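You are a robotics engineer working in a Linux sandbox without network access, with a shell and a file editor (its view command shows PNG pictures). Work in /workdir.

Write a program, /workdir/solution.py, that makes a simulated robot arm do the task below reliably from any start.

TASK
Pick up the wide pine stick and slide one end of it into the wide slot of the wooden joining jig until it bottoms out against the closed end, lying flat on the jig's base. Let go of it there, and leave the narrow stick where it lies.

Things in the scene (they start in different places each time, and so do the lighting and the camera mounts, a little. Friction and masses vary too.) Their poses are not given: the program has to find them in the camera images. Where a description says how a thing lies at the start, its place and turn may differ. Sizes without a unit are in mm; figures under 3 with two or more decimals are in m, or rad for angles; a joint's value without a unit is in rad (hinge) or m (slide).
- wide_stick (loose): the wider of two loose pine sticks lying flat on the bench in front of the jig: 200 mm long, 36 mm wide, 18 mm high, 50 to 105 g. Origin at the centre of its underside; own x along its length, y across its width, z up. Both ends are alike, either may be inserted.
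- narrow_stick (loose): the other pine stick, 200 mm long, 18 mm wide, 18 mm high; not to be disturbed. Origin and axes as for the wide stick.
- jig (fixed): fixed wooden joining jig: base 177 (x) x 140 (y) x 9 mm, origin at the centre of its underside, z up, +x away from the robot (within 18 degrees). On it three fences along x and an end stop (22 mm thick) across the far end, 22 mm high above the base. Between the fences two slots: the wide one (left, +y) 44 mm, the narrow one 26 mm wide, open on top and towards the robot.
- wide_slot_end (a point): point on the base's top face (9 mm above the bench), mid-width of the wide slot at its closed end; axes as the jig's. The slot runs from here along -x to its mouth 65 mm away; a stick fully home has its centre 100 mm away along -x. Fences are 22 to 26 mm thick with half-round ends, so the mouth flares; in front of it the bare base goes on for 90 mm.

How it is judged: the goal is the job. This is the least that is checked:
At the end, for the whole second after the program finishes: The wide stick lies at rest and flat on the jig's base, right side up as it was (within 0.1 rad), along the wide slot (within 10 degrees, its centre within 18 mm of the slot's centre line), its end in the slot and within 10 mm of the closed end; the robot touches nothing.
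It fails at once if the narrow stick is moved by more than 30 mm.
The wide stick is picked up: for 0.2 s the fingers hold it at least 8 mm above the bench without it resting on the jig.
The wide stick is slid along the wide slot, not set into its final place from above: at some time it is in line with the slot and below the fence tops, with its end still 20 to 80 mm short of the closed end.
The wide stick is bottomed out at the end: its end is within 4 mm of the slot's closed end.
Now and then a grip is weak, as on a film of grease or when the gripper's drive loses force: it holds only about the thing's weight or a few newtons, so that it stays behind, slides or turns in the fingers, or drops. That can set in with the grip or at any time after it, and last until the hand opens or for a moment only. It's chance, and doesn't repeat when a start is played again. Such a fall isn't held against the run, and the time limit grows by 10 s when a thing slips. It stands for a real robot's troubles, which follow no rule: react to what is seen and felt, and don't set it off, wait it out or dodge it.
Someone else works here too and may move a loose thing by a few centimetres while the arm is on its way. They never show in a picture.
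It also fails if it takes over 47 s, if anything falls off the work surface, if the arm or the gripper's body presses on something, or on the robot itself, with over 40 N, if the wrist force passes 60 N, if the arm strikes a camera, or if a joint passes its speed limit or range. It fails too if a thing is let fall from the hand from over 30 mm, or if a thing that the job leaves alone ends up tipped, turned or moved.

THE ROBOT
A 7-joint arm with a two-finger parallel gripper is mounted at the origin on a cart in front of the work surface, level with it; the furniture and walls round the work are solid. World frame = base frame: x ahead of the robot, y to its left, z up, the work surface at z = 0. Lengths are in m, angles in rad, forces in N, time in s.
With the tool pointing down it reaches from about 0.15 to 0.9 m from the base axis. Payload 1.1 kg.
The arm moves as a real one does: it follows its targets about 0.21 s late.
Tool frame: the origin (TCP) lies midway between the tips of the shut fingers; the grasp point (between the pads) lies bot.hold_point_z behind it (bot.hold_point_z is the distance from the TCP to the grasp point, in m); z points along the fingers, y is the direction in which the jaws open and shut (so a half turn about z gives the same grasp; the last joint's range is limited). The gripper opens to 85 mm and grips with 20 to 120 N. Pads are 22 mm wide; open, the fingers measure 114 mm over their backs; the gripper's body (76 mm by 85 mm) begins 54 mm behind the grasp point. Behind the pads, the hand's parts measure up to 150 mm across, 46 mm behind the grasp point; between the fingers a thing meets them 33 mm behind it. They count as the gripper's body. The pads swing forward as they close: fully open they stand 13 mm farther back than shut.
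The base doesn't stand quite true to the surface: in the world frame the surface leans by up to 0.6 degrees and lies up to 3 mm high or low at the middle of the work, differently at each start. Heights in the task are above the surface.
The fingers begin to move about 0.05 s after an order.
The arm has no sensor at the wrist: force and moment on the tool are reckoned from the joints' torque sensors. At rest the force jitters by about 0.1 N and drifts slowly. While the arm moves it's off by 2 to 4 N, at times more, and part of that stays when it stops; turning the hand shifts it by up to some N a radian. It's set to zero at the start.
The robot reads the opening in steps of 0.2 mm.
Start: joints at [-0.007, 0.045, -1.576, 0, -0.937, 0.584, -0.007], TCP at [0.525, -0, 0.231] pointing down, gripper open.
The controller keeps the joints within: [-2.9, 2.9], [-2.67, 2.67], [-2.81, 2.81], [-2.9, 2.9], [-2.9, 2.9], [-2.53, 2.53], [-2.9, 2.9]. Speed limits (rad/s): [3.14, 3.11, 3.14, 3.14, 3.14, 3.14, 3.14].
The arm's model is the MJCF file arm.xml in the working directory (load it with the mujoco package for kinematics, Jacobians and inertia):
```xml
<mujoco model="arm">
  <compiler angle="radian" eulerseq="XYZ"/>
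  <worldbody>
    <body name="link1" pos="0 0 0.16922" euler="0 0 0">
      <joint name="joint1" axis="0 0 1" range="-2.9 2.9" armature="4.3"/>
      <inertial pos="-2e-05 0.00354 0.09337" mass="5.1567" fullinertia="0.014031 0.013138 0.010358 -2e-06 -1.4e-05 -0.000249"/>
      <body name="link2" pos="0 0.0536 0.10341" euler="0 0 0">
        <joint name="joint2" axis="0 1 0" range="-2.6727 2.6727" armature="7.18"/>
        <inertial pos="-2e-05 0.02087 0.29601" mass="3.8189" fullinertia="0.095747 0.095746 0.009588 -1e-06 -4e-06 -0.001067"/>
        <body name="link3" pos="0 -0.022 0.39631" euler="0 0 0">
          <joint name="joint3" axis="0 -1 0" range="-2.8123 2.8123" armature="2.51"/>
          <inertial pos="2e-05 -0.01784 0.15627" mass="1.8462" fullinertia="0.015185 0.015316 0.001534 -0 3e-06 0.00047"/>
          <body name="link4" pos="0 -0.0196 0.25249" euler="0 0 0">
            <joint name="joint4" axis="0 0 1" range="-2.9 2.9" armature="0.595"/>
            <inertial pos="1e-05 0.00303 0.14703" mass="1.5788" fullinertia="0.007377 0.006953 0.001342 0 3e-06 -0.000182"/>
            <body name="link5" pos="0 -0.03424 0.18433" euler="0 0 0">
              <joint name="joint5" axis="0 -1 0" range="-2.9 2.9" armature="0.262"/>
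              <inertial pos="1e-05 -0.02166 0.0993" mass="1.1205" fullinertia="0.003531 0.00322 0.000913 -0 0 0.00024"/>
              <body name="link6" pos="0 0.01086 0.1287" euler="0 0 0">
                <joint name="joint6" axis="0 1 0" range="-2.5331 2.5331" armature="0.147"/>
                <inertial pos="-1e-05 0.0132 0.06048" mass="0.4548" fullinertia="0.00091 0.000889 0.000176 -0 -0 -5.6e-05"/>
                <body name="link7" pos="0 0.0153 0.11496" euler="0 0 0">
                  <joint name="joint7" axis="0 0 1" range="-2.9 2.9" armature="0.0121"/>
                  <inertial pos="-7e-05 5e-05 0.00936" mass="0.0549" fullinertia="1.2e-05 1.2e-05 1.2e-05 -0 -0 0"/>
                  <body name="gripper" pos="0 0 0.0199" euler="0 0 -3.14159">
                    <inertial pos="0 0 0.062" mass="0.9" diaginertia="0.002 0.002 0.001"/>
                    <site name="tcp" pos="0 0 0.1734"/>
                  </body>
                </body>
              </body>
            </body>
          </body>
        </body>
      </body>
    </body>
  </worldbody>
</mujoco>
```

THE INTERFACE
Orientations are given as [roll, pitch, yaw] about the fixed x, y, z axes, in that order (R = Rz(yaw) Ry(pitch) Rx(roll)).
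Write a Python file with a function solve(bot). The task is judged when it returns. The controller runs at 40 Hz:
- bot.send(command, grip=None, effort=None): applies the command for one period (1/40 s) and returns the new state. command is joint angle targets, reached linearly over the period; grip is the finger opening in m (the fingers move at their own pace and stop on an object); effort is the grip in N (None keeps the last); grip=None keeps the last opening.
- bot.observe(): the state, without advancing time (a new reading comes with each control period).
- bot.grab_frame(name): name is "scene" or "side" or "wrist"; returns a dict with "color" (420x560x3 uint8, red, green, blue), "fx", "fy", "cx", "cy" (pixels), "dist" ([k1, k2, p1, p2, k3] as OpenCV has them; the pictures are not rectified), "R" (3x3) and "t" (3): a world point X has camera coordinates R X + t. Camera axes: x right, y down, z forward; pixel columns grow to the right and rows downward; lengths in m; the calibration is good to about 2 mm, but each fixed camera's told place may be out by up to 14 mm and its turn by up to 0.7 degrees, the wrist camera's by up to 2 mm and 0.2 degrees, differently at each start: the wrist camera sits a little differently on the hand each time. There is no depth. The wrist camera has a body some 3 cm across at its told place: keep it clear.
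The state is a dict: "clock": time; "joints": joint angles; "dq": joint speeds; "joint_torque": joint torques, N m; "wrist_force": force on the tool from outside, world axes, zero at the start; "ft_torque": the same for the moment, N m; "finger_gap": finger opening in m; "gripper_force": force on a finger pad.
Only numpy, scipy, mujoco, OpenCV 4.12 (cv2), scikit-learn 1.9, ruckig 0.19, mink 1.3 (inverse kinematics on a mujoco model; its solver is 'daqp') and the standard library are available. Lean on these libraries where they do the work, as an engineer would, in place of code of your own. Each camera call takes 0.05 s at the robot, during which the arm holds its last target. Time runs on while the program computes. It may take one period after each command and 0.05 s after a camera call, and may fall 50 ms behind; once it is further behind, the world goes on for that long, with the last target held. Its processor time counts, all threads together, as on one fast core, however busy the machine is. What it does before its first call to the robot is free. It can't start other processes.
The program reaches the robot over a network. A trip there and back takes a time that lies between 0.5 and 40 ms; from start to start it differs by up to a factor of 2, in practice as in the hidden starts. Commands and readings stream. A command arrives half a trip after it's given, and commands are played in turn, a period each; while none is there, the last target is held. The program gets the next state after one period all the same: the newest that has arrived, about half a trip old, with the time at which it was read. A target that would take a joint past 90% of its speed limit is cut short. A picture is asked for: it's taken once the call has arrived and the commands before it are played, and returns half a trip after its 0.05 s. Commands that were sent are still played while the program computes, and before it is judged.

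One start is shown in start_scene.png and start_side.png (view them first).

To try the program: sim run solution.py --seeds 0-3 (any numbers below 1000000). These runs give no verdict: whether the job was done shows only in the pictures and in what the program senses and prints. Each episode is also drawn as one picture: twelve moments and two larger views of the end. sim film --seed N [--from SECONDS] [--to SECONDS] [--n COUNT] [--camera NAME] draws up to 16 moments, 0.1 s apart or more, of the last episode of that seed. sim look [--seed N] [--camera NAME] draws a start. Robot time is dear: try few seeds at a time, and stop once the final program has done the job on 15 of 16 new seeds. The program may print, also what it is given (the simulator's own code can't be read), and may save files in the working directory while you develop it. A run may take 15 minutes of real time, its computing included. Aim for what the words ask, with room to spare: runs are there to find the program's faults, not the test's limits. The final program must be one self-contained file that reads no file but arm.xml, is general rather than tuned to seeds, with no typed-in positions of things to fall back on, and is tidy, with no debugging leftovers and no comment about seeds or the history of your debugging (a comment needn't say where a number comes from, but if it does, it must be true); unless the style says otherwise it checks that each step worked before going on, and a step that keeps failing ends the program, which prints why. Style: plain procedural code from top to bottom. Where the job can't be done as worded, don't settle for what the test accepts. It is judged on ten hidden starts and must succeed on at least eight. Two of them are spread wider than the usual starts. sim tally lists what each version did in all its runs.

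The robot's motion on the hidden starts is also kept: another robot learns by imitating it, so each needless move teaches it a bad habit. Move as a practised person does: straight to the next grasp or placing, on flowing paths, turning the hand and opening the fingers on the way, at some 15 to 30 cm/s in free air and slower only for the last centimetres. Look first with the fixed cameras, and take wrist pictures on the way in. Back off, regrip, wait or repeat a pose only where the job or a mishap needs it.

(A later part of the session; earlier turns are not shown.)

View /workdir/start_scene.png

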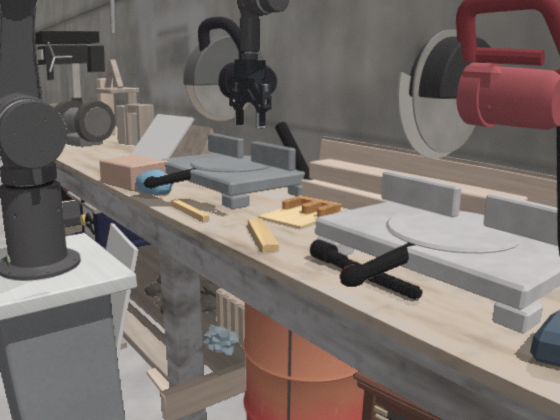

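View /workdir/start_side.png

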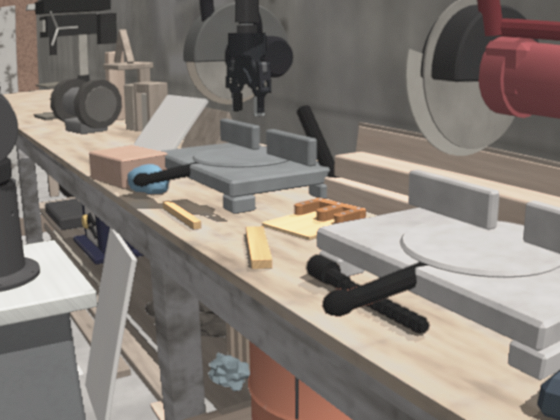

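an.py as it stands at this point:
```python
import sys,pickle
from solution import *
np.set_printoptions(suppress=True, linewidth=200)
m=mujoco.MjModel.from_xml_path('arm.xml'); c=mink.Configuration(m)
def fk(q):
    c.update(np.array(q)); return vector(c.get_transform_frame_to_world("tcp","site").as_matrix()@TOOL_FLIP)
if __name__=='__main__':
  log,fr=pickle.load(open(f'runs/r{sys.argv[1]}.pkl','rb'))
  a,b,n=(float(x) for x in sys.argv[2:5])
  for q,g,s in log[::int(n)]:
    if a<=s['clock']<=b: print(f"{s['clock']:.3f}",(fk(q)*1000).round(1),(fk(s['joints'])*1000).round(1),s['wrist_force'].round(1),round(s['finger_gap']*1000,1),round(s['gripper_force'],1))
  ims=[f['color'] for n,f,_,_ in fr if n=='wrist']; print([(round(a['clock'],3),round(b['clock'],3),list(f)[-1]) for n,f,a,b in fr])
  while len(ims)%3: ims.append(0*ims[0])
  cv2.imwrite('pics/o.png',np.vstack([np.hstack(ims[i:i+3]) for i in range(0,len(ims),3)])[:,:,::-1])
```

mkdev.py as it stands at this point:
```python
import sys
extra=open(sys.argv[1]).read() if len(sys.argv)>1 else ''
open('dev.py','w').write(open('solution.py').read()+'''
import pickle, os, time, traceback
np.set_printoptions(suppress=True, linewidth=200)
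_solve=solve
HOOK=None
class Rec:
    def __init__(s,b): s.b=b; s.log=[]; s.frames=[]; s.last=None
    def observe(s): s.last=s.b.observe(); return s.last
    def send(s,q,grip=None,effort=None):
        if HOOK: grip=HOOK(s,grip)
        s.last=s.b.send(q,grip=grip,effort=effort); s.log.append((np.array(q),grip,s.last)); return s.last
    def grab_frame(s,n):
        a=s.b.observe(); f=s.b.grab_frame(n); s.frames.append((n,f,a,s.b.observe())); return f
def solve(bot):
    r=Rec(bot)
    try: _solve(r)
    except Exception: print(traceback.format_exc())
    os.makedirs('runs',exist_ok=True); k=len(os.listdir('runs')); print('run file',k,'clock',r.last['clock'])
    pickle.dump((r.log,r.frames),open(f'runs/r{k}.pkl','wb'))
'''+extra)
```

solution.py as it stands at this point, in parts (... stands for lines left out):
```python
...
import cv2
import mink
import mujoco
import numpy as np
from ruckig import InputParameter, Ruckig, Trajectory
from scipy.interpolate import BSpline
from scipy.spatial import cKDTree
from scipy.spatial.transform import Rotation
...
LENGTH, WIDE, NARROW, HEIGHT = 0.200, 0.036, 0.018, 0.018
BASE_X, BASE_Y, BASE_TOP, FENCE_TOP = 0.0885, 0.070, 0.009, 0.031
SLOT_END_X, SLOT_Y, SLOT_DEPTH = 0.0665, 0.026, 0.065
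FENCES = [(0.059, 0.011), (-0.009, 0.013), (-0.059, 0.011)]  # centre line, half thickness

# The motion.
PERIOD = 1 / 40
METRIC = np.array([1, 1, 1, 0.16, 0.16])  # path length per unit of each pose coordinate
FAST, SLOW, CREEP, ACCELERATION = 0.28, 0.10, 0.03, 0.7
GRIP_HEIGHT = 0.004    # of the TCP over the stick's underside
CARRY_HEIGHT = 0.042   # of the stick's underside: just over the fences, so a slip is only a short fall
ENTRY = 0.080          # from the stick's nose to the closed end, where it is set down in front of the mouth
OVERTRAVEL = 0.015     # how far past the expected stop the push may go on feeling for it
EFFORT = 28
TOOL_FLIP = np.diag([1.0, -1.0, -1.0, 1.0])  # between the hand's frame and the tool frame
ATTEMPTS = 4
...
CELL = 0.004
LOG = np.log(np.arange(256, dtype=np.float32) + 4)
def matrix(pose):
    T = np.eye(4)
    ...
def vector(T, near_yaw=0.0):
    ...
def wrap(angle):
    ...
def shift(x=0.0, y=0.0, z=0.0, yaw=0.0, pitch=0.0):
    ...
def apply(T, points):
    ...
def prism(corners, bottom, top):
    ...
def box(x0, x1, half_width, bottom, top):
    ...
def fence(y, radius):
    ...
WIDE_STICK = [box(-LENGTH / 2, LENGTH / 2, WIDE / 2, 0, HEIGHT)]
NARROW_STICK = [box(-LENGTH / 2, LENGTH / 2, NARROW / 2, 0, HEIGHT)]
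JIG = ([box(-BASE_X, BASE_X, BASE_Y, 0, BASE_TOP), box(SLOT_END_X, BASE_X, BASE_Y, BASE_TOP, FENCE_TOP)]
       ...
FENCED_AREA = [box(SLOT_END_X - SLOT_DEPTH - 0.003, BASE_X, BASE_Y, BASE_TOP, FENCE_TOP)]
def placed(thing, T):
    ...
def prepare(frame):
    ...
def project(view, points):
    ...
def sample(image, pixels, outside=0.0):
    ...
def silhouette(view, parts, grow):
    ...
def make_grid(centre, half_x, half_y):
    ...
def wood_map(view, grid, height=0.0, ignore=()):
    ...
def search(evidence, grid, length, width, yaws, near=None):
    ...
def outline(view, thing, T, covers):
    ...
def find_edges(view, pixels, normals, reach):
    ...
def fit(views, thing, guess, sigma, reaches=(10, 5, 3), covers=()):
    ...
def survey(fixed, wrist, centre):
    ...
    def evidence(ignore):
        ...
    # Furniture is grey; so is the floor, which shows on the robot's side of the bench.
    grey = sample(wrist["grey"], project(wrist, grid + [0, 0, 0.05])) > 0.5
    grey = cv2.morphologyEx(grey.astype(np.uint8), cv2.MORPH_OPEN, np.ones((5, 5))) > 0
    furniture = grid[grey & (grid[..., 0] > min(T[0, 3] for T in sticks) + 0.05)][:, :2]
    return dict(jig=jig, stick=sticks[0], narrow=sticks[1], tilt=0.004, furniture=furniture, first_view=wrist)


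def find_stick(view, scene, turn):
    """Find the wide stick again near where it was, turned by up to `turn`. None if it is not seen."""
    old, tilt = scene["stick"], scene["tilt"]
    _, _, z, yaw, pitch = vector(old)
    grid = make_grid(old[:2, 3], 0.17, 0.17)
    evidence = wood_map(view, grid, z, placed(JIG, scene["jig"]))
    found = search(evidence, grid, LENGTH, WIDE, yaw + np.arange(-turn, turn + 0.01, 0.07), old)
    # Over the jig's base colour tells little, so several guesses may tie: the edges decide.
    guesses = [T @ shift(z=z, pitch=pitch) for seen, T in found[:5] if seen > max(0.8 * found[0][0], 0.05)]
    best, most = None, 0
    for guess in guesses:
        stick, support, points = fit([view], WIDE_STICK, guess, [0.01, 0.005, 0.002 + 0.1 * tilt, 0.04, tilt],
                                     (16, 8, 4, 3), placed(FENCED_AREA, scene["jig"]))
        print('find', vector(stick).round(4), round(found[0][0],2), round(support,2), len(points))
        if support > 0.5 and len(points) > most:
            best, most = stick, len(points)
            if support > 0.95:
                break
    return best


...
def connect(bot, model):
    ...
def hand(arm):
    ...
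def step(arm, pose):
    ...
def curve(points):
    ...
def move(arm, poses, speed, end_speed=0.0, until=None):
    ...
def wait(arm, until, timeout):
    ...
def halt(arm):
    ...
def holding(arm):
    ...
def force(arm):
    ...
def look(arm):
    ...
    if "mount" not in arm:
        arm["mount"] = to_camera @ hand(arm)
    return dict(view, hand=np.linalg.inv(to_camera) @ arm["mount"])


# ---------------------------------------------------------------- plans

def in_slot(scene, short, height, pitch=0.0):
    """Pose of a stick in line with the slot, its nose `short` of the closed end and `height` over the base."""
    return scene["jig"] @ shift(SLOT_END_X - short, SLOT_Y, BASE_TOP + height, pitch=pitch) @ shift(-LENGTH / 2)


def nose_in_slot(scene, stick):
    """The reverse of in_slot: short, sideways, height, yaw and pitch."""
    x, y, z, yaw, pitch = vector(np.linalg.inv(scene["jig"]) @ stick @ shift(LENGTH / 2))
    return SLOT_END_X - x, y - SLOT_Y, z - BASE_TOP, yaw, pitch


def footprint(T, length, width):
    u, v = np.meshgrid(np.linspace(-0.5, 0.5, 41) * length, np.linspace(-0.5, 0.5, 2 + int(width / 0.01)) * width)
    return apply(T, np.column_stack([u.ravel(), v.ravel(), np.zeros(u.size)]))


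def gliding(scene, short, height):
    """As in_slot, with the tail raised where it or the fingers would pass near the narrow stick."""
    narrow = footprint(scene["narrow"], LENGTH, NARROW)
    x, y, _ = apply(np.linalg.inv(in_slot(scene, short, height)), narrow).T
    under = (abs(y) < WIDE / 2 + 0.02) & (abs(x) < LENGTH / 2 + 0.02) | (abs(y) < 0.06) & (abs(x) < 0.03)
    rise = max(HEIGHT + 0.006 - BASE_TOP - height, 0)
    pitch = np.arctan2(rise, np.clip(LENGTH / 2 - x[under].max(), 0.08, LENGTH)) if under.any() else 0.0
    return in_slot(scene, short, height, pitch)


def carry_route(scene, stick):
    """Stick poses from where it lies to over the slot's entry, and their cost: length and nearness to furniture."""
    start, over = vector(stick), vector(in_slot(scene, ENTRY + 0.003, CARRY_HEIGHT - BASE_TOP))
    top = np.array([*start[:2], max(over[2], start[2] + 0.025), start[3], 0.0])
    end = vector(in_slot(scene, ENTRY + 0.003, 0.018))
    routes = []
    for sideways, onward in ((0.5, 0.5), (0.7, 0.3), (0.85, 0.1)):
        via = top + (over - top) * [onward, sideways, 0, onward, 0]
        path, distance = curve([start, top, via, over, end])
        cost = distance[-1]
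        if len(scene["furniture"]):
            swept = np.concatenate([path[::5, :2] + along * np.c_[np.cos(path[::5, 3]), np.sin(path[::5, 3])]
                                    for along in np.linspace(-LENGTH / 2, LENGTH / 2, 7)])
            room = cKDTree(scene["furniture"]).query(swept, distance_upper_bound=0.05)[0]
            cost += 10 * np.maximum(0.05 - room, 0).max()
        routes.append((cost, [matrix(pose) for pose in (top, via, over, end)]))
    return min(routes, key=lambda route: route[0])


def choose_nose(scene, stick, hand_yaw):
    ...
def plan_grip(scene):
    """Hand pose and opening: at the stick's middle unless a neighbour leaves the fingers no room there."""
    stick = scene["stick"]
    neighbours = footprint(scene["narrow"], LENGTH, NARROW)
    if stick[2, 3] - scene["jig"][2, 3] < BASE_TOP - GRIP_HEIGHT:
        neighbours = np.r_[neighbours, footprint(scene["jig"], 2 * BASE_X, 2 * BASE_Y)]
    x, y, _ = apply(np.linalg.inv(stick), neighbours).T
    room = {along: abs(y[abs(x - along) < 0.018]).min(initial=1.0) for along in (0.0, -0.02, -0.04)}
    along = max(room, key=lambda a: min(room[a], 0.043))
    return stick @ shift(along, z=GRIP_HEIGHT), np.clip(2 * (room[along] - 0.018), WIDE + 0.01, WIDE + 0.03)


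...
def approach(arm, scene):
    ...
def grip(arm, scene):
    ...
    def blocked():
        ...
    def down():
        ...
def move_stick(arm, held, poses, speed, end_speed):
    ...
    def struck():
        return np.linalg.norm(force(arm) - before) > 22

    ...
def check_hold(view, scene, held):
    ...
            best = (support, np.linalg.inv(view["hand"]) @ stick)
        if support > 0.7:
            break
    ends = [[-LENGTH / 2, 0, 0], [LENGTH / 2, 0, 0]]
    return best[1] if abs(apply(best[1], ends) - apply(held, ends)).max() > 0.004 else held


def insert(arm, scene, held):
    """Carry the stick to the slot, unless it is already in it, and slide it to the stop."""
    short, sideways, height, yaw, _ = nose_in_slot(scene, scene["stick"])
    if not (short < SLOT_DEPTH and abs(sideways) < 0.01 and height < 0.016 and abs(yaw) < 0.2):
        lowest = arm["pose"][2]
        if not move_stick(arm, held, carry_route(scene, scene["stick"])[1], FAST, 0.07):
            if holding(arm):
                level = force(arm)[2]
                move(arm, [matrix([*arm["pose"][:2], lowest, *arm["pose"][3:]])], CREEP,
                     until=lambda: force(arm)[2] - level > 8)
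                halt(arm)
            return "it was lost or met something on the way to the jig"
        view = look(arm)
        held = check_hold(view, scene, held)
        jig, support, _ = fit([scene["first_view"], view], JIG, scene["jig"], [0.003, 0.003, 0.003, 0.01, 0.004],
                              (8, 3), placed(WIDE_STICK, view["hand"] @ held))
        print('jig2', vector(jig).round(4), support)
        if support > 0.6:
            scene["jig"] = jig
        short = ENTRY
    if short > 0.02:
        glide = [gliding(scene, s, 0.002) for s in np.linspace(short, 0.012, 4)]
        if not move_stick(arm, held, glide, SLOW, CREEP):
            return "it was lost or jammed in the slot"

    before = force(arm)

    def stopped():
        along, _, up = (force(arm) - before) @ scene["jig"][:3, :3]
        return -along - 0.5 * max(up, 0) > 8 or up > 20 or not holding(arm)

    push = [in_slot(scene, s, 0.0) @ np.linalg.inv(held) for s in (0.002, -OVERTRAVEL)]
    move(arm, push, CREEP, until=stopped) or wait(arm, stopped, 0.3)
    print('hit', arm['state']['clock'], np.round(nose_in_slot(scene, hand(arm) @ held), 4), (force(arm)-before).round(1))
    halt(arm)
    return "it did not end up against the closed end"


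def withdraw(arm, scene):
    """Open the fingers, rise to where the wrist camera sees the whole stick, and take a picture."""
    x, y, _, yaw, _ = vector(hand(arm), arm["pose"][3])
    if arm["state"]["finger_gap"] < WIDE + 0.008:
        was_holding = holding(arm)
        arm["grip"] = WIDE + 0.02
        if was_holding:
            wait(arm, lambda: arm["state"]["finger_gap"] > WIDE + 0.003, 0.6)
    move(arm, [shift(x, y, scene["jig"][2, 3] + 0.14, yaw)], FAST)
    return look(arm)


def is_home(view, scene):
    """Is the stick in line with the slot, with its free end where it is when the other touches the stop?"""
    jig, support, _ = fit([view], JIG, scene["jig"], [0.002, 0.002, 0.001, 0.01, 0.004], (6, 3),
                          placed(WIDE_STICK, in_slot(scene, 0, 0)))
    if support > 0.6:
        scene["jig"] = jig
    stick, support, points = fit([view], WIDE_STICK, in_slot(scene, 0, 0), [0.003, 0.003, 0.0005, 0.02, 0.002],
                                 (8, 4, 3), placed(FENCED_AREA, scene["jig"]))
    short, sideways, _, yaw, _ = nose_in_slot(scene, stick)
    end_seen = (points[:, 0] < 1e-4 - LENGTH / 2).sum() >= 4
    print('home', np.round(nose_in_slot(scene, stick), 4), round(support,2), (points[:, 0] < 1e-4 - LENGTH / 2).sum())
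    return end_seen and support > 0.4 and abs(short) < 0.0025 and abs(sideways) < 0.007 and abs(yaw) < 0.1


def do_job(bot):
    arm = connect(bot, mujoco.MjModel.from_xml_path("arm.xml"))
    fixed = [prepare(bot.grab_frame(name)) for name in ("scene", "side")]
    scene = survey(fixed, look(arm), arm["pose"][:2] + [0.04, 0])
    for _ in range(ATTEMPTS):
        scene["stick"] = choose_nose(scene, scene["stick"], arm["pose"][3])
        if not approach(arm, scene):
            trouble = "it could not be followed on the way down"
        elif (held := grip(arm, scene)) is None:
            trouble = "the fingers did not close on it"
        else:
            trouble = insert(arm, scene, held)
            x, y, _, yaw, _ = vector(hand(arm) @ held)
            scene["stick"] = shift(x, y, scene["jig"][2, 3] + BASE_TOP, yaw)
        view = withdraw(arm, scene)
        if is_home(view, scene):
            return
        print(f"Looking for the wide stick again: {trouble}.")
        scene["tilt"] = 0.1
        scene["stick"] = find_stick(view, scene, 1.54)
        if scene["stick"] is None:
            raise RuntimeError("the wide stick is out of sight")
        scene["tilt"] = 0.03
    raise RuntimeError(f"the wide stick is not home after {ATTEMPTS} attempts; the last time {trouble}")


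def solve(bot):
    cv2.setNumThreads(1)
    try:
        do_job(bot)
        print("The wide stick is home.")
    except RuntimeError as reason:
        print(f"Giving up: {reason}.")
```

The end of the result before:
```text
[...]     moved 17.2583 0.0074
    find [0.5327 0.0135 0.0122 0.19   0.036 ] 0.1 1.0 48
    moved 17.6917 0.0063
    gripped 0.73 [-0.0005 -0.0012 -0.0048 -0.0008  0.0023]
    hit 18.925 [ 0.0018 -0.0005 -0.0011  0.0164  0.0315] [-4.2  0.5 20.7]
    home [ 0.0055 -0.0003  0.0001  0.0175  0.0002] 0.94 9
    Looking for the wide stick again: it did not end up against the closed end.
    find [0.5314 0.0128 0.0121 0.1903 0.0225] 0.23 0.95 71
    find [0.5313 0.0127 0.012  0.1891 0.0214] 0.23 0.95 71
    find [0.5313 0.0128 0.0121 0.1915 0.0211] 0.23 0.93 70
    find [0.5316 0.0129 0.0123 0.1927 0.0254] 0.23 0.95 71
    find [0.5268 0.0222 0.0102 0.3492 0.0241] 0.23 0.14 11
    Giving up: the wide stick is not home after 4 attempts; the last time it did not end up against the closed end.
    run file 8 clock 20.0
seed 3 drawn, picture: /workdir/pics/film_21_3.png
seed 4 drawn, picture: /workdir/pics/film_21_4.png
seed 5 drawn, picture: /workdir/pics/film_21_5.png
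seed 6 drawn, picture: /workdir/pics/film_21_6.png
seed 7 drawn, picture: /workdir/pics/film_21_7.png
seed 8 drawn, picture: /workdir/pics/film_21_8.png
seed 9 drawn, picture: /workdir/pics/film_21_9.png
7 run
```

```bash
cd /workdir; python an.py 6 3 4.6 3 | cut -c1-150; echo; python an.py 2 5 6.6 2| cut -c1-150; echo; python an.py 8 5 8 2| cut -c1-150
```

View /workdir/pics/film_21_9.png

```text
3.008 [  442.3   183.6    23.7 -1808.7     1.7] [  441.7   185.1    39.4 -1805.9    -0.6] [ 0.8 -3.9  1.5] 66.0 0.0
3.083 [  441.8   181.7    16.3 -1808.7     1.8] [  442.3   185.     35.3 -1806.5     0.3] [ 0.7 -4.7  0.8] 66.0 0.0
3.158 [  441.4   179.7    10.5 -1808.7     1.8] [  443.    184.7    30.5 -1808.1     1.7] [ 0.2 -4.6  3.1] 66.0 0.0
3.233 [  441.2   178.8     8.2 -1808.7     1.9] [  442.8   183.6    24.3 -1808.5     2.2] [ 2.7 -2.8  1.7] 66.0 0.0
3.308 [  441.2   178.8     8.  -1808.7     1.9] [  441.9   181.7    17.8 -1808.8     1.6] [ 2.2 -5.6  0.8] 66.0 0.0
3.383 [  441.2   178.8     8.  -1808.7     1.9] [  441.    180.     12.8 -1809.2     0.7] [ 0.4 -5.7  1.1] 66.0 0.0
3.458 [  441.2   178.8     8.  -1808.7     1.9] [  440.8   179.1    10.1 -1809.3     0.6] [ 1.  -4.6  1. ] 66.0 0.0
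3.533 [  441.2   178.8     8.  -1808.7     1.9] [  441.    178.9     9.1 -1809.2     1.3] [ 1.1 -4.9  1.2] 57.8 0.0
3.608 [  441.2   178.8     8.  -1808.7     1.9] [  441.3   178.9     8.7 -1809.1     1.9] [ 1.  -5.3  1.2] 46.6 0.0
3.683 [  441.2   178.8     8.  -1808.7     1.9] [  441.6   179.      8.7 -1809.      2.3] [-3.8 -5.5 24.7] 35.5 18.4
3.833 [  441.2   178.8     8.6 -1808.7     1.9] [  441.8   179.      8.8 -1808.9     2.7] [-0.9 -4.9 14.7] 35.2 29.3
3.908 [  441.3   178.7    12.2 -1807.6     1.8] [  441.8   179.      8.8 -1808.9     2.7] [-1.  -5.1 14.6] 35.2 29.3
3.983 [  441.6   178.     19.5 -1799.6     1.6] [  441.8   179.      8.8 -1808.8     2.7] [-0.9 -5.  14.4] 35.2 29.3
4.058 [  442.4   175.6    29.6 -1770.7     1.3] [  441.8   179.      8.8 -1808.      2.8] [-0.  -3.6  4.6] 35.2 28.1
4.133 [  441.8   179.      9.  -1806.6     3. ] [  440.8   178.3    10.4 -1802.1     1.6] [ 1.7 -3.7 -2.4] 35.2 28.2
4.208 [  441.8   179.      8.2 -1806.6     3. ] [  439.    176.5    14.9 -1793.1    -1.3] [ 0.4 -4.9 -0.8] 35.2 28.2
4.283 [  439.8   176.7    15.6 -1793.4    -0.3] [  439.8   176.7    15.5 -1794.6    -0.4] [ 0.9 -4.5 -1.5] 35.2 28.2
4.358 [  439.8   176.7    15.6 -1793.4    -0.3] [  441.1   177.3    14.  -1799.6     1.4] [ 0.6 -4.2 -1.5] 35.2 28.2
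4.433 [  439.8   176.7    15.7 -1793.4    -0.3] [  441.5   177.5    13.6 -1800.1     2. ] [ 0.5 -5.1 -0.5] 43.5 0.0
4.508 [  439.8   176.7    17.  -1793.4    -0.3] [  441.5   177.5    13.6 -1799.9     2. ] [-0.2 -5.8 -1. ] 54.4 0.0
4.583 [  439.8   176.7    21.9 -1793.4    -0.3] [  441.8   177.6    14.2 -1798.4     2.7] [-0.5 -6.1 -0.1] 56.0 0.0
[(0.0, 0.067, 't'), (0.067, 0.142, 't'), (0.142, 0.225, 't'), (2.392, 2.475, 't'), (2.8, 2.883, 't'), (3.683, 3.758, 't'), (5.358, 5.442, 't'), (6.108

5.033 [ 585.7    0.3   15.6 -246.1   -1. ] [ 565.3    6.5   18.7 -244.5    0.3] [ 0.3  3.5 -1.1] 35.2 28.3
5.083 [ 590.4   -0.9   15.6 -246.1   -1. ] [ 570.2    5.7   17.4 -244.1   -2.2] [-0.1  4.  -1.4] 35.2 28.3
5.133 [ 595.2   -2.1   15.6 -246.1   -1. ] [ 575.2    4.5   16.7 -244.1   -3.8] [-0.7  2.9 -2.2] 35.2 28.3
5.183 [ 600.    -3.3   15.6 -246.1   -1. ] [ 579.8    3.2   16.3 -244.5   -3.4] [ 0.8  2.6 -0.3] 35.2 28.3
5.233 [ 604.8   -4.5   15.6 -246.1   -1. ] [ 584.3    1.8   16.1 -244.9   -3. ] [ 0.7  0.5 -1.1] 35.2 28.3
5.283 [ 609.6   -5.7   15.6 -246.1   -1. ] [ 589.     0.4   16.  -245.3   -2.8] [0.3 1.1 1.4] 35.2 28.3
5.333 [ 614.4   -6.9   15.6 -246.1   -1. ] [ 593.6   -0.9   16.  -245.6   -2.6] [ 0.4  2.3 -0.7] 35.2 28.3
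5.383 [ 619.1   -8.1   15.6 -246.1   -1. ] [ 598.3   -2.3   15.9 -245.8   -2.3] [-0.7  3.3 -1. ] 35.2 28.3
5.433 [ 623.1   -9.    15.6 -246.1   -1. ] [ 602.9   -3.6   15.8 -246.    -2.1] [-0.3  4.  -0.3] 35.2 28.3
5.483 [ 625.6   -9.7   15.6 -246.1   -1. ] [ 607.6   -4.8   15.8 -246.1   -1.9] [ 1.   2.3 -0.9] 35.2 28.3
5.533 [ 627.2  -10.1   15.6 -246.1   -1. ] [ 612.2   -6.    15.8 -246.2   -1.8] [ 0.4  1.6 -1.1] 35.2 28.3
5.583 [ 628.6  -10.4   15.6 -246.1   -1. ] [ 616.5   -7.2   15.7 -246.3   -1.9] [ 1.1  2.5 -2.1] 35.2 28.3
5.633 [ 630.1  -10.8   15.4 -246.1   -1. ] [ 620.2   -8.1   15.6 -246.4   -1.9] [ 0.6  2.7 -2.2] 35.2 28.3
5.683 [ 631.5  -11.1   15.2 -246.1   -1. ] [ 623.    -8.9   15.5 -246.4   -1.6] [ 0.2  2.9 -1.3] 35.2 28.3
5.733 [ 632.9  -11.5   14.9 -246.1   -1. ] [ 625.2   -9.4   15.5 -246.4   -1.2] [ 0.1  2.5 -0.8] 35.2 28.3
5.783 [ 634.3  -11.8   14.5 -246.1   -1. ] [ 627.    -9.9   15.4 -246.3   -1. ] [-0.2  3.1 -2.1] 35.2 28.3
5.833 [ 635.7  -12.2   14.2 -246.1   -1. ] [ 628.7  -10.3   15.4 -246.2   -0.9] [ 0.1  2.2 -1. ] 35.2 28.3
5.883 [ 637.1  -12.5   14.1 -246.1   -1. ] [ 630.3  -10.7   15.2 -246.2   -1. ] [-0.1  2.  -0.4] 35.2 28.3
5.933 [ 638.6  -12.9   13.9 -246.1   -1. ] [ 631.9  -11.1   15.  -246.1   -1. ] [-1.3  2.4 -0.4] 35.2 28.3
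5.983 [ 640.   -13.3   13.9 -246.1   -1. ] [ 633.4  -11.5   14.8 -246.1   -1. ] [-0.   1.9 -0.8] 35.2 28.3
6.033 [ 641.5  -13.6   13.8 -246.1   -1. ] [ 634.8  -11.9   14.5 -246.    -1. ] [ 0.7  3.2 -2.3] 35.2 28.3
6.083 [ 642.9  -14.    13.7 -246.1   -1. ] [ 635.9  -12.3   14.3 -245.9   -0.1] [-3.7  3.8 -0.7] 35.2 28.4
6.133 [ 644.4  -14.3   13.7 -246.1   -1. ] [ 635.9  -12.5   13.8 -245.7    4. ] [-6.1  4.4 -0.1] 35.2 28.5
6.183 [ 645.8  -14.7   13.7 -246.1   -1. ] [ 635.8  -12.6   13.4 -245.8    7.8] [-9.6  6.2  9.1] 35.2 29.5
6.233 [ 647.2  -15.1   13.6 -246.1   -1. ] [ 635.8  -12.6   13.4 -245.5   11.7] [-12.2   7.8   9.7] 35.2 29.5
6.283 [ 635.8  -12.6   13.4 -245.5   11.7] [ 635.8  -12.6   13.4 -245.3   15.4] [-15.8   9.2  13.7] 35.2 29.9
6.333 [ 635.8  -12.6   13.4 -245.5   11.7] [ 635.8  -12.7   13.4 -245.    18.8] [-17.2   9.2  16.7] 35.2 30.1
6.383 [ 635.8  -12.6   13.4 -245.5   11.7] [ 639.2  -13.2   13.4 -244.3    9.9] [1.3 0.5 1.6] 41.3 0.0
6.433 [ 635.8  -12.6   13.6 -245.5   11.7] [ 640.3  -13.7   13.4 -244.6    6.8] [-0.5  0.3  0.7] 48.6 0.0
6.483 [ 635.8  -12.6   14.7 -245.5   11.6] [ 640.3  -13.9   13.4 -244.7    6.8] [0.2 1.1 0.4] 55.3 0.0
6.533 [ 635.8  -12.6   17.5 -245.5   11.3] [ 640.3  -14.    13.4 -244.7    6.8] [0.1 1.1 0.7] 56.0 0.0
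6.583 [ 635.8  -12.6   22.  -245.5   10.9] [ 640.   -14.1   13.3 -244.7    7.3] [0.2 1.4 0.8] 56.0 0.0
[(0.0, 0.067, 't'), (0.067, 0.15, 't'), (0.15, 0.225, 't'), (1.967, 2.042, 't'), (2.392, 2.475, 't'), (3.25, 3.333, 't'), (4.533, 4.608, 't'), (7.333,

5.017 [ 450.    48.5   46.7 -124.2    1.4] [ 449.7   93.4   46.3 -410.1    2.5] [-1.  -0.  -1.4] 35.2 28.1
5.067 [450.3  38.8  46.3 -62.    1.5] [ 450.    83.7   46.3 -347.5    2.5] [-1.4  1.3 -3.4] 35.2 28.1
5.117 [450.6  29.7  45.5  -3.4   1.6] [ 450.4   74.    46.3 -285.     2.6] [-1.4  0.8 -3. ] 35.2 28.1
5.167 [450.9  21.7  44.3  48.    1.7] [ 450.7   64.3   46.2 -222.6    2.6] [-0.7  2.2 -1.9] 35.2 28.1
5.217 [451.1  15.   42.7  91.4   1.7] [ 451.1   54.7   46.  -161.1    2.5] [ 0.3  1.3 -2.8] 35.2 28.1
5.267 [451.3   9.6  40.7 126.3   1.8] [ 451.3   45.4   45.6 -101.9    2.6] [-2.1 -0.8 -1.7] 35.2 28.1
5.317 [451.4   5.5  38.2 152.3   1.8] [451.3  36.6  44.8 -46.7   3.1] [ 1.  -0.2 -3.3] 35.2 28.1
5.367 [451.5   3.1  35.3 168.2   1.8] [451.2  28.6  44.1   3.3   3.4] [ 0.7  0.2 -2.3] 35.2 28.1
5.417 [451.5   2.2  31.9 173.6   1.8] [451.1  21.6  43.3  47.    3.3] [ 0.1  1.3 -2.1] 35.2 28.1
5.550 [451.7   1.9  28.3 176.2   6.2] [451.9   9.   39.4 125.5   0.3] [-0.1 -0.4 -1.6] 35.2 28.1
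5.600 [452.5   1.8  25.6 177.6  27.1] [451.8   6.6  37.4 141.4   0.8] [-1.7  2.6 -0.5] 35.2 28.1
5.650 [453.7   2.1  25.3 176.7  57.2] [451.6   5.1  35.6 152.6   1.7] [-0.6  0.7 -0.4] 35.2 28.1
5.700 [455.8   2.7  25.7 175.3  84.9] [451.2   4.4  33.  160.1   5.4] [ 0.2  0.4 -2.9] 35.2 28.1
5.750 [459.9   3.6  25.8 174.4 101.7] [450.4   4.1  29.6 164.3  15.7] [ 0.5  0.5 -2.5] 35.2 28.1
5.800 [464.8   4.5  25.6 174.1 105.2] [450.5   3.2  27.3 166.7  33. ] [-1.4 -0.4 -2. ] 35.2 28.0
5.850 [469.7   5.4  25.2 174.  101.8] [452.6   2.7  26.  169.6  50.6] [-4.   0.4 -3.2] 35.2 28.0
5.900 [474.6   6.2  24.8 174.   98.1] [455.9   2.9  25.3 170.5  66.2] [-1.6 -1.4 -4.5] 35.2 28.1
5.950 [479.5   7.1  24.5 174.   94.6] [459.9   3.4  24.8 171.1  77.3] [-2.6  1.2 -2.9] 35.2 28.1
6.000 [484.4   7.9  24.1 174.   91.3] [463.9   4.1  24.3 171.3  84.8] [-2.7  0.5 -1.9] 35.2 28.1
6.050 [489.4   8.8  23.8 174.   88.4] [467.4   4.8  23.9 171.3  90.4] [-2.3  0.6 -2.3] 35.2 28.1
6.100 [494.3   9.7  23.5 174.   85.6] [471.    5.5  23.7 171.7  93.9] [-1.6  0.1 -1.4] 35.2 28.1
6.150 [499.2  10.5  23.3 174.   83. ] [475.3   6.3  23.7 172.2  94.5] [-2.8 -0.6 -3.1] 35.2 28.1
6.200 [504.1  11.4  23.  174.   80.6] [480.5   7.2  23.6 172.6  92.4] [-0.9  0.2 -4.2] 35.2 28.1
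6.250 [509.1  12.2  22.8 174.   78.2] [485.8   8.1  23.6 173.   89.6] [-0.2 -1.5 -3.6] 35.2 28.1
6.300 [513.9  13.1  22.6 174.   76. ] [491.    9.   23.6 173.4  86.9] [-3.3 -2.3 -3.2] 35.2 28.1
6.350 [518.1  13.8  22.4 174.   74.1] [496.1   9.8  23.5 173.7  84.4] [-2.4 -1.3 -3.3] 35.2 28.1
6.400 [520.7  14.3  22.3 174.   72.9] [501.2  10.6  23.3 174.   82. ] [-2.1 -0.8 -2.6] 35.2 28.1
6.450 [522.4  14.6  22.2 174.   72.2] [506.1  11.3  23.  174.3  79.7] [-0.5  0.4 -4.2] 35.2 28.1
6.500 [523.8  14.8  22.  174.   70.7] [510.7  12.   22.8 174.5  77.5] [ 1.   0.6 -2.1] 35.2 28.1
6.550 [525.1  15.   21.6 174.   67.4] [514.6  12.6  22.6 174.7  75.7] [-1.4  0.3 -2.5] 35.2 28.1
6.600 [526.3  15.2  21.  174.   62.8] [517.6  13.   22.3 174.9  74.4] [-1.9  1.  -2.5] 35.2 28.1
6.650 [527.2  15.4  20.3 174.   57.1] [520.   13.4  22.1 175.   72.8] [-0.9  0.5 -1.9] 35.2 28.1
6.700 [528.   15.5  19.5 174.   50.9] [521.9  13.6  21.9 175.2  71.1] [-0.7 -0.3 -3.6] 35.2 28.1
6.750 [528.6  15.7  18.6 174.   44.4] [523.   13.7  21.5 175.3  69.7] [-1.5 -0.4 -3.8] 35.2 28.1
6.800 [529.2  15.7  17.8 174.   37.6] [523.9  14.1  21.3 174.9  67.4] [-2.4 -1.  -3.3] 35.2 28.1
6.850 [529.7  15.8  16.9 174.   30.9] [526.3  14.7  21.2 174.4  60.3] [-3.1 -0.7 -2.3] 35.2 28.1
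6.900 [530.6  16.   16.1 174.   24.9] [529.   15.3  20.9 173.9  51.8] [-0.8 -0.9 -2.7] 35.2 28.1
6.950 [531.7  16.2  15.5 174.   19.9] [530.2  15.7  19.6 174.4  45.7] [-1.3 -1.4 -1.8] 35.2 28.1
7.000 [532.9  16.4  14.9 174.   15.8] [530.   16.2  17.8 175.   41.7] [-2.7 -1.1 -1. ] 35.2 28.1
7.050 [534.2  16.6  14.5 174.   12.5] [529.8  16.6  16.5 175.7  37.7] [-1.5 -1.2  1.9] 35.2 28.5
7.100 [535.6  16.9  14.2 174.    9.8] [529.9  16.8  16.  175.8  33.8] [-2.5 -2.5 11.9] 35.2 29.6
7.150 [537.   17.1  13.9 174.    7.7] [530.2  16.9  16.  176.2  30.2] [-3.1 -2.3  8.6] 35.2 29.3
7.200 [538.4  17.4  13.7 174.    6. ] [531.1  17.1  15.9 176.2  26.4] [-4.6 -2.3 13.3] 35.2 29.8
7.250 [539.9  17.6  13.5 174.    4.7] [532.2  17.3  15.8 176.2  22.8] [-5.5 -0.9 10.8] 35.2 29.8
7.300 [541.3  17.9  13.4 174.    3.7] [534.1  17.6  15.8 176.3  17.4] [-4.   0.3  6.3] 35.2 29.2
7.350 [542.8  18.1  13.3 174.    3. ] [536.2  18.   15.9 176.1  11.6] [-1.5 -1.   1.8] 35.2 28.6
7.400 [544.3  18.4  13.2 174.    2.4] [537.6  18.2  15.8 175.9   8. ] [-2.5 -1.7  3.5] 35.2 28.8
7.450 [545.8  18.6  13.1 174.    2.1] [537.8  18.3  15.4 175.7   8. ] [-5.8 -1.  17.2] 35.2 30.4
7.500 [537.8  18.3  15.4 175.7   8. ] [538.4  18.4  15.3 175.6   8. ] [-6.9 -1.5 15.9] 35.2 30.3
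7.550 [537.8  18.3  15.4 175.7   8. ] [539.4  18.4  15.2 175.6   7.4] [-6.1 -0.5 15.1] 35.2 30.1
7.600 [537.8  18.3  15.4 175.7   8. ] [540.7  18.5  15.  175.5   4.2] [-0.5 -1.1 -0.7] 41.3 0.0
7.650 [537.8  18.3  15.6 175.7   8. ] [540.8  18.6  15.  175.5   3.7] [-1.8 -1.1 -1.4] 48.6 0.0
7.700 [537.8  18.3  16.8 175.7   7.9] [540.8  18.6  15.  175.4   3.7] [-1.5 -0.7 -1.3] 55.3 0.0
7.750 [537.8  18.3  19.7 175.7   7.7] [540.8  18.6  15.  175.4   3.7] [-1.1 -0.6 -1. ] 56.0 0.0
7.800 [537.8  18.3  24.4 175.7   7.4] [540.6  18.6  14.9 175.6   4. ] [-1.3 -0.7 -1.3] 56.0 0.0
7.850 [537.9  18.3  30.9 175.7   7. ] [540.   18.6  15.1 175.7   5.1] [-0.5 -1.1 -2.3] 56.0 0.0
7.900 [537.9  18.3  39.2 175.7   6.5] [539.4  18.6  16.3 175.8   5.4] [-0.4 -0.1 -3.5] 56.0 0.0
7.950 [537.9  18.3  49.3 175.7   5.8] [538.3  18.5  18.6 175.8   6.8] [ 1.1  0.6 -2.9] 56.0 0.0
8.000 [537.9  18.3  61.1 175.7   5.1] [536.3  18.5  22.1 175.9  10.2] [-0.6 -0.7 -4.9] 56.0 0.0
[(0.0, 0.067, 't'), (0.067, 0.15, 't'), (0.15, 0.225, 't'), (2.317, 2.4, 't'), (2.8, 2.883, 't'), (3.658, 3.742, 't'), (5.417, 5.5, 't'), (8.525, 8.60
```

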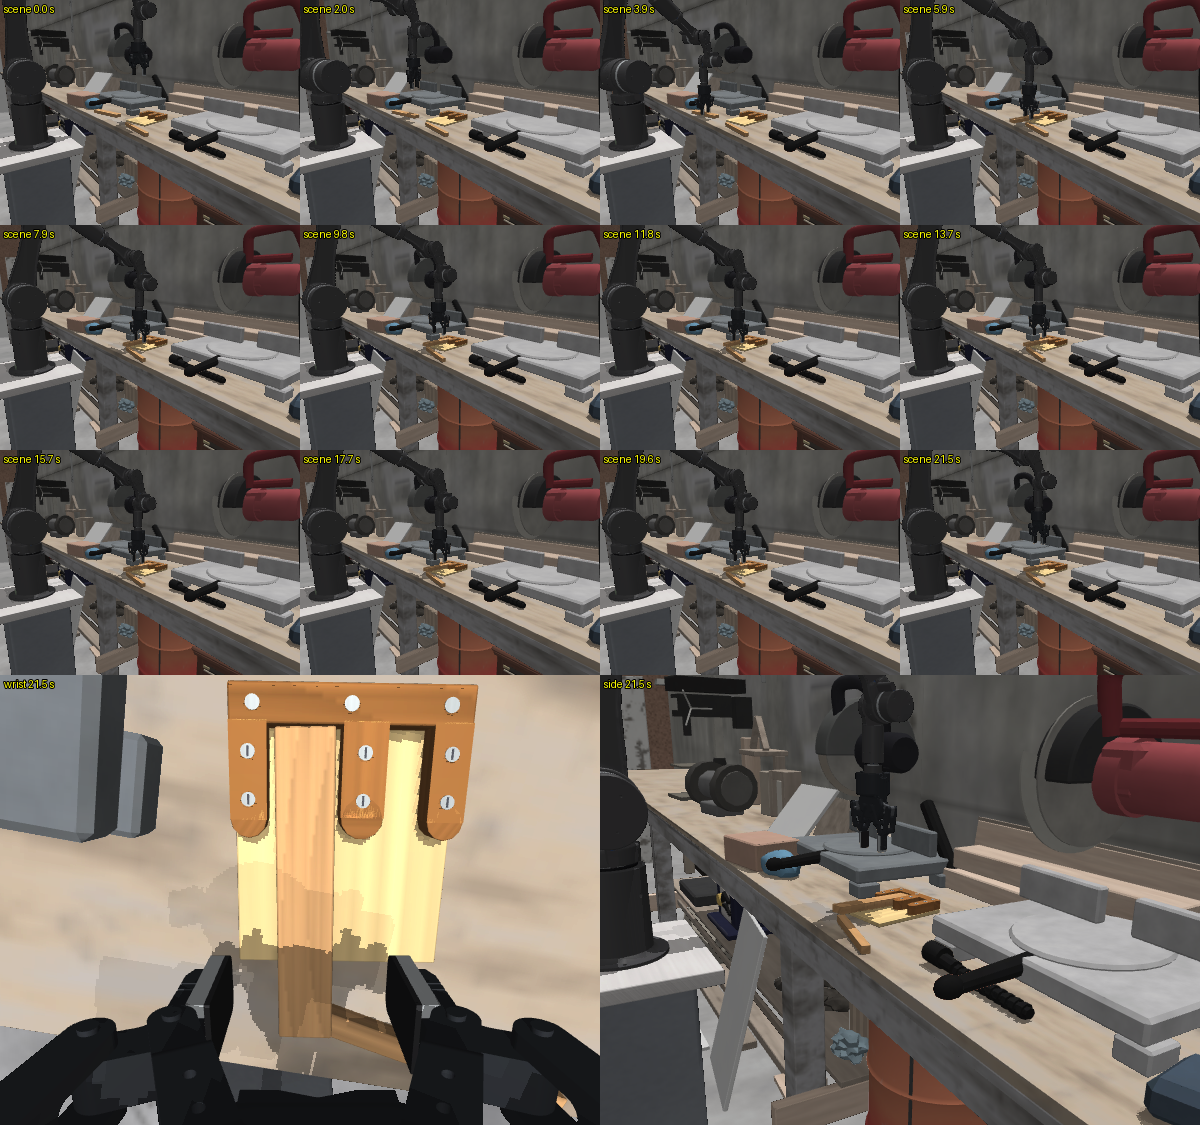

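```bash
cd /workdir; python - <<'E'
s=open('solution.py').read()
def rep(a,b):
    global s
    assert s.count(a)==1,a
    s=s.replace(a,b)
def between(a,b,new):
    global s
    i=s.index(a); j=s.index(b,i) if b else len(s)
    s=s[:i]+new+s[j:]
rep("0.28, 0.10, 0.03, 0.7","0.28, 0.10, 0.025, 0.7")
rep("""    guesses = [T @ shift(z=z, pitch=pitch) for seen, T in found[:5] if seen > max(0.8 * found[0][0], 0.05)]
    best, most = None, 0
    for guess in guesses:""","""    guesses = [T @ shift(z=z, pitch=pitch) for seen, T in found[:5] if seen > max(0.8 * found[0][0], 0.05)]
    best, most = None, 0
    for guess in [old] + guesses:""")
rep("""            best, most = stick, len(points)
            if support > 0.95:
                break
""","""            best, most = stick, len(points)
            if not (end_seen(points, 1) or end_seen(points, -1)):
                best = stick @ shift((np.linalg.inv(stick) @ old)[0, 3])  # no news of its place lengthwise
            if support > 0.95:
                break
""")
rep("def find_stick(",'''def end_seen(points, sign):
    """Do the outline points that fit() found on edges include the stick's nose (+1) or tail (-1)?"""
    return (sign * points[:, 0] > LENGTH / 2 - 1e-4).sum() >= 4


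def find_stick(''')
between("def in_slot","def nose_in_slot",'''def in_slot(scene, short, height, pitch=0.0, swing=0.0):
    """Pose of a stick in the slot's line, its nose `short` of the closed end and `height` over the base.

    `swing` turns it within the slot's play, about a point half way along the fences.
    """
    pivot = 0.027
    return (scene["jig"] @ shift(SLOT_END_X - short - pivot, SLOT_Y, BASE_TOP + height, swing)
            @ shift(pivot, pitch=pitch) @ shift(-LENGTH / 2))


''')
rep("np.linspace(-0.5, 0.5, 41)","np.linspace(-0.5, 0.5, 81)")
rep("2 + int(width / 0.01)","2 + int(width / 0.005)")
between("def gliding","def carry_route",'''def narrow_from(scene, stick):
    """The narrow stick's footprint as x and y in the frame of the wide stick."""
    return apply(np.linalg.inv(stick), footprint(scene["narrow"], LENGTH, NARROW))[:, :2].T


def plan_seat(scene, margin):
    """Pitch and swing of the stick when home. Both are 0 unless the narrow stick lies where its tail goes."""
    room = {}
    for swing in sorted(0.015 * np.arange(-6, 7), key=abs):
        x, y = narrow_from(scene, in_slot(scene, 0.002, 0, 0, swing))
        room[swing] = np.maximum(abs(x) - LENGTH / 2, abs(y) - WIDE / 2).min()
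    swing = max(room, key=lambda s: min(room[s], margin))
    if room[swing] > 0:
        return 0.0, swing
    x, y = narrow_from(scene, in_slot(scene, 0, 0))
    return np.arctan2(HEIGHT - BASE_TOP, LENGTH / 2 - x[abs(y) < WIDE / 2 + 0.002].max()), 0.0


def gliding(scene, short, swing):
    """The stick just over the base, its tail raised where that or the fingers pass near the narrow stick."""
    height = 0.002
    x, y = narrow_from(scene, in_slot(scene, short, height))
    under = (abs(y) < WIDE / 2 + 0.02) & (abs(x) < LENGTH / 2 + 0.02) | (abs(y) < 0.06) & (abs(x) < 0.03)
    rise = HEIGHT + 0.006 - BASE_TOP - height
    pitch = np.arctan2(rise, np.clip(LENGTH / 2 - x[under].max(), 0.08, LENGTH)) if under.any() else 0.0
    return in_slot(scene, short, height, pitch, swing * np.clip((0.04 - short) / 0.03, 0, 1))


''')
rep("""    neighbours = footprint(scene["narrow"], LENGTH, NARROW)
    if stick[2, 3] - scene["jig"][2, 3] < BASE_TOP - GRIP_HEIGHT:""","""    neighbours = footprint(scene["narrow"], LENGTH, NARROW)
    if stick[2, 3] - scene["jig"][2, 3] < BASE_TOP - 0.003:""")
rep("""        return np.linalg.norm(force(arm) - before) > 22
""","""        change = force(arm) - before
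        return np.hypot(*change[:2]) > 20 or change[2] > 15
""")
rep('''def insert(arm, scene, held):
    """Carry the stick to the slot, unless it is already in it, and slide it to the stop."""
''','''def insert(arm, scene, held):
    """Carry the stick to the slot, unless it is already in it, and slide it to the stop."""
    pitch, swing = scene["seat"]
''')
between("    if short > 0.02:","def withdraw",'''    if short > 0.02:
        glide = [gliding(scene, s, swing) for s in np.linspace(short, 0.01, 5)]
        if not move_stick(arm, held, glide, SLOW, CREEP):
            return "it was lost or jammed in the slot"

    before = force(arm)

    def stopped():
        along, _, up = (force(arm) - before) @ scene["jig"][:3, :3]
        expected = nose_in_slot(scene, hand(arm) @ held)[0] < 0.003
        return -along > (5.5 if expected else 11) or up > 18 or not holding(arm)

    push = [gliding(scene, 0.004, swing)] + [in_slot(scene, s, 0.0007, pitch, swing) for s in (0.002, -OVERTRAVEL)]
    if not move(arm, [T @ np.linalg.inv(held) for T in push], CREEP, until=stopped):
        wait(arm, stopped, 0.3)
    print('hit', arm['state']['clock'], np.round(nose_in_slot(scene, hand(arm) @ held), 4), (force(arm)-before).round(1))
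    halt(arm)
    return "it did not end up against the closed end"


''')
between("def is_home","def solve",'''def is_home(view, scene, pitch):
    """Is the stick in the slot at this pitch, its tail where it is when the nose touches the stop?"""
    home = in_slot(scene, 0, 0, pitch, scene["seat"][1])
    jig, support, _ = fit([view], JIG, scene["jig"], [0.002, 0.002, 0.001, 0.01, 0.004], (6, 3),
                          placed(WIDE_STICK, home))
    if support > 0.6:
        scene["jig"] = jig
    home = in_slot(scene, 0, 0, pitch, scene["seat"][1])
    stick, support, points = fit([view], WIDE_STICK, home, [0.003, 0.003, 0.0005, 0.02, 0.002],
                                 (12, 6, 3), placed(FENCED_AREA, scene["jig"]))
    short, sideways, _, yaw, _ = nose_in_slot(scene, stick)
    print('home', np.round(nose_in_slot(scene, stick), 4), round(support,2), end_seen(points,-1))
    gap = short - abs(yaw) * WIDE / 2 - pitch * HEIGHT
    return end_seen(points, -1) and support > 0.4 and abs(gap) < 0.002 and abs(sideways) < 0.007


def do_job(bot):
    """Returns how the job ended; raises RuntimeError with the reason if it has to give up."""
    arm = connect(bot, mujoco.MjModel.from_xml_path("arm.xml"))
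    fixed = [prepare(bot.grab_frame(name)) for name in ("scene", "side")]
    scene = survey(fixed, look(arm), arm["pose"][:2] + [0.04, 0])
    for attempt in range(ATTEMPTS):
        scene["seat"] = plan_seat(scene, 0.005 + 0.003 * attempt)
        print('seat', scene["seat"])
        scene["stick"] = choose_nose(scene, scene["stick"], arm["pose"][3])
        if not approach(arm, scene):
            trouble = "it could not be followed on the way down"
        elif (held := grip(arm, scene)) is None:
            trouble = "the fingers did not close on it"
        else:
            trouble = insert(arm, scene, held)
            x, y, _, yaw, _ = vector(hand(arm) @ held)
            scene["stick"] = shift(x, y, scene["jig"][2, 3] + BASE_TOP, yaw)
        view = withdraw(arm, scene)
        if is_home(view, scene, 0.0):
            return "The wide stick is home."
        if scene["seat"][0] and is_home(view, scene, scene["seat"][0]):
            return "Not done as asked: the wide stick is bottomed out but not flat, as the narrow one lies under its tail."
        print(f"Looking for the wide stick again: {trouble}.")
        scene["tilt"] = 0.1
        scene["stick"] = find_stick(view, scene, 1.54)
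        if scene["stick"] is None:
            raise RuntimeError("the wide stick is out of sight")
        scene["tilt"] = 0.03
    raise RuntimeError(f"the wide stick is not home after {ATTEMPTS} attempts; the last time {trouble}")


''')
rep("""        do_job(bot)
        print("The wide stick is home.")
""","""        print(do_job(bot))
""")
open('solution.py','w').write(s)
E
python mkdev.py; sim run dev.py --seeds 8-9; time sim look --seed 100 --camera wrist; python -c "
import cv2;print(cv2.imread('pics/look_1.png').shape)"
```

```text
seed 8: ran (9.5 s, 0.47 s of it while the program computed)
  peaks (forces smoothed over 0.04 s; joint_speed as a share of its limit): {'wrist_N': 17.71, 'joint_speed': 0.51}; upsets: ['wide_stick was moved 16 mm at 1.7 s']
  printed:
    jig [ 0.5674 -0.0079  0.001   0.1768  0.0004] 0.91713196 1.0 [[0.004, -0.016, 0.0], [0.0, -0.032, 0.0]]
    wide [ 0.418   0.1037  0.0006  1.5252 -0.0012] 0.8496983 1.0
    narrow [ 0.436  -0.1449  0.0004  1.5151  0.0006] 0.9255286 1.0
    seat (0.0, np.float64(0.0))
    find [ 0.428   0.1017 -0.0005  1.5291 -0.0011] 0.91 0.79 93
    find [ 0.4287  0.1167 -0.0005  1.5291 -0.0011] 0.91 1.0 106
    moved 2.1833 0.0168
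    find [ 0.4291  0.1167 -0.0011  1.5266 -0.0008] 0.89 1.0 90
    moved 2.725 0.0006
    gripped 1.0 [-0.0001  0.0002 -0.0045 -0.0003  0.0005]
    hold 0.88 [-0.      0.0001  0.001  -0.0067  0.041 ]
    jig2 [ 0.5677 -0.0079 -0.      0.1765 -0.0011] 1.0
    hit 7.0 [-0.0003  0.0001  0.0005  0.0002  0.0053] [-5.4 -3.7 10.9]
    home [ 0.0004  0.0007 -0.      0.0052 -0.    ] 1.0 True
    The wide stick is home.
    run file 10 clock 8.1
seed 9: ran (10.02 s, 0.47 s of it while the program computed)
  peaks (forces smoothed over 0.04 s; joint_speed as a share of its limit): {'wrist_N': 13.74, 'joint_speed': 0.52}; upsets: ['wide_stick was moved 22 mm at 1.9 s']
  printed:
    jig [ 0.5712 -0.0047  0.0003  0.1725  0.0011] 0.91286933 0.9663461538461539 [[0.012, 0.036, 0.0], [-0.016, -0.004, 0.0]]
    wide [ 0.4599  0.2491 -0.0011 -1.3156  0.0003] 0.6531688 1.0
    narrow [ 0.4243 -0.1182  0.0008  1.481   0.001 ] 0.7668334 1.0
    seat (0.0, np.float64(-0.045))
    find [ 0.4608  0.2435 -0.0017 -1.3107  0.0001] 0.93 0.08 10
    find [ 0.4414  0.2383 -0.0014 -1.3181  0.0015] 0.93 1.0 126
    moved 2.325 0.0214
    find [ 0.4416  0.2384 -0.002  -1.3152  0.0013] 0.9 1.0 90
    moved 2.8583 0.0005
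    gripped 1.0 [ 0.0004 -0.0013 -0.0044  0.0003 -0.0009]
    hold 1.0 [-0.      0.      0.0001 -0.     -0.0014]
    jig2 [ 0.5716 -0.0046 -0.0003  0.1729  0.0009] 0.9604743083003953
    hit 7.5583 [ 0.0009 -0.     -0.0002 -0.0433  0.0177] [-6.2 -2.4  3.6]
    home [ 0.001   0.0001 -0.     -0.0444 -0.    ] 1.0 True
    The wide stick is home.
    run file 9 clock 8.6333
seed 8 drawn, picture: /workdir/pics/film_23_8.png
seed 9 drawn, picture: /workdir/pics/film_23_9.png
2 run
picture: /workdir/pics/look_2.png
(420, 560, 3)

real	0m1.229s
user	0m0.024s
sys	0m0.000s
```

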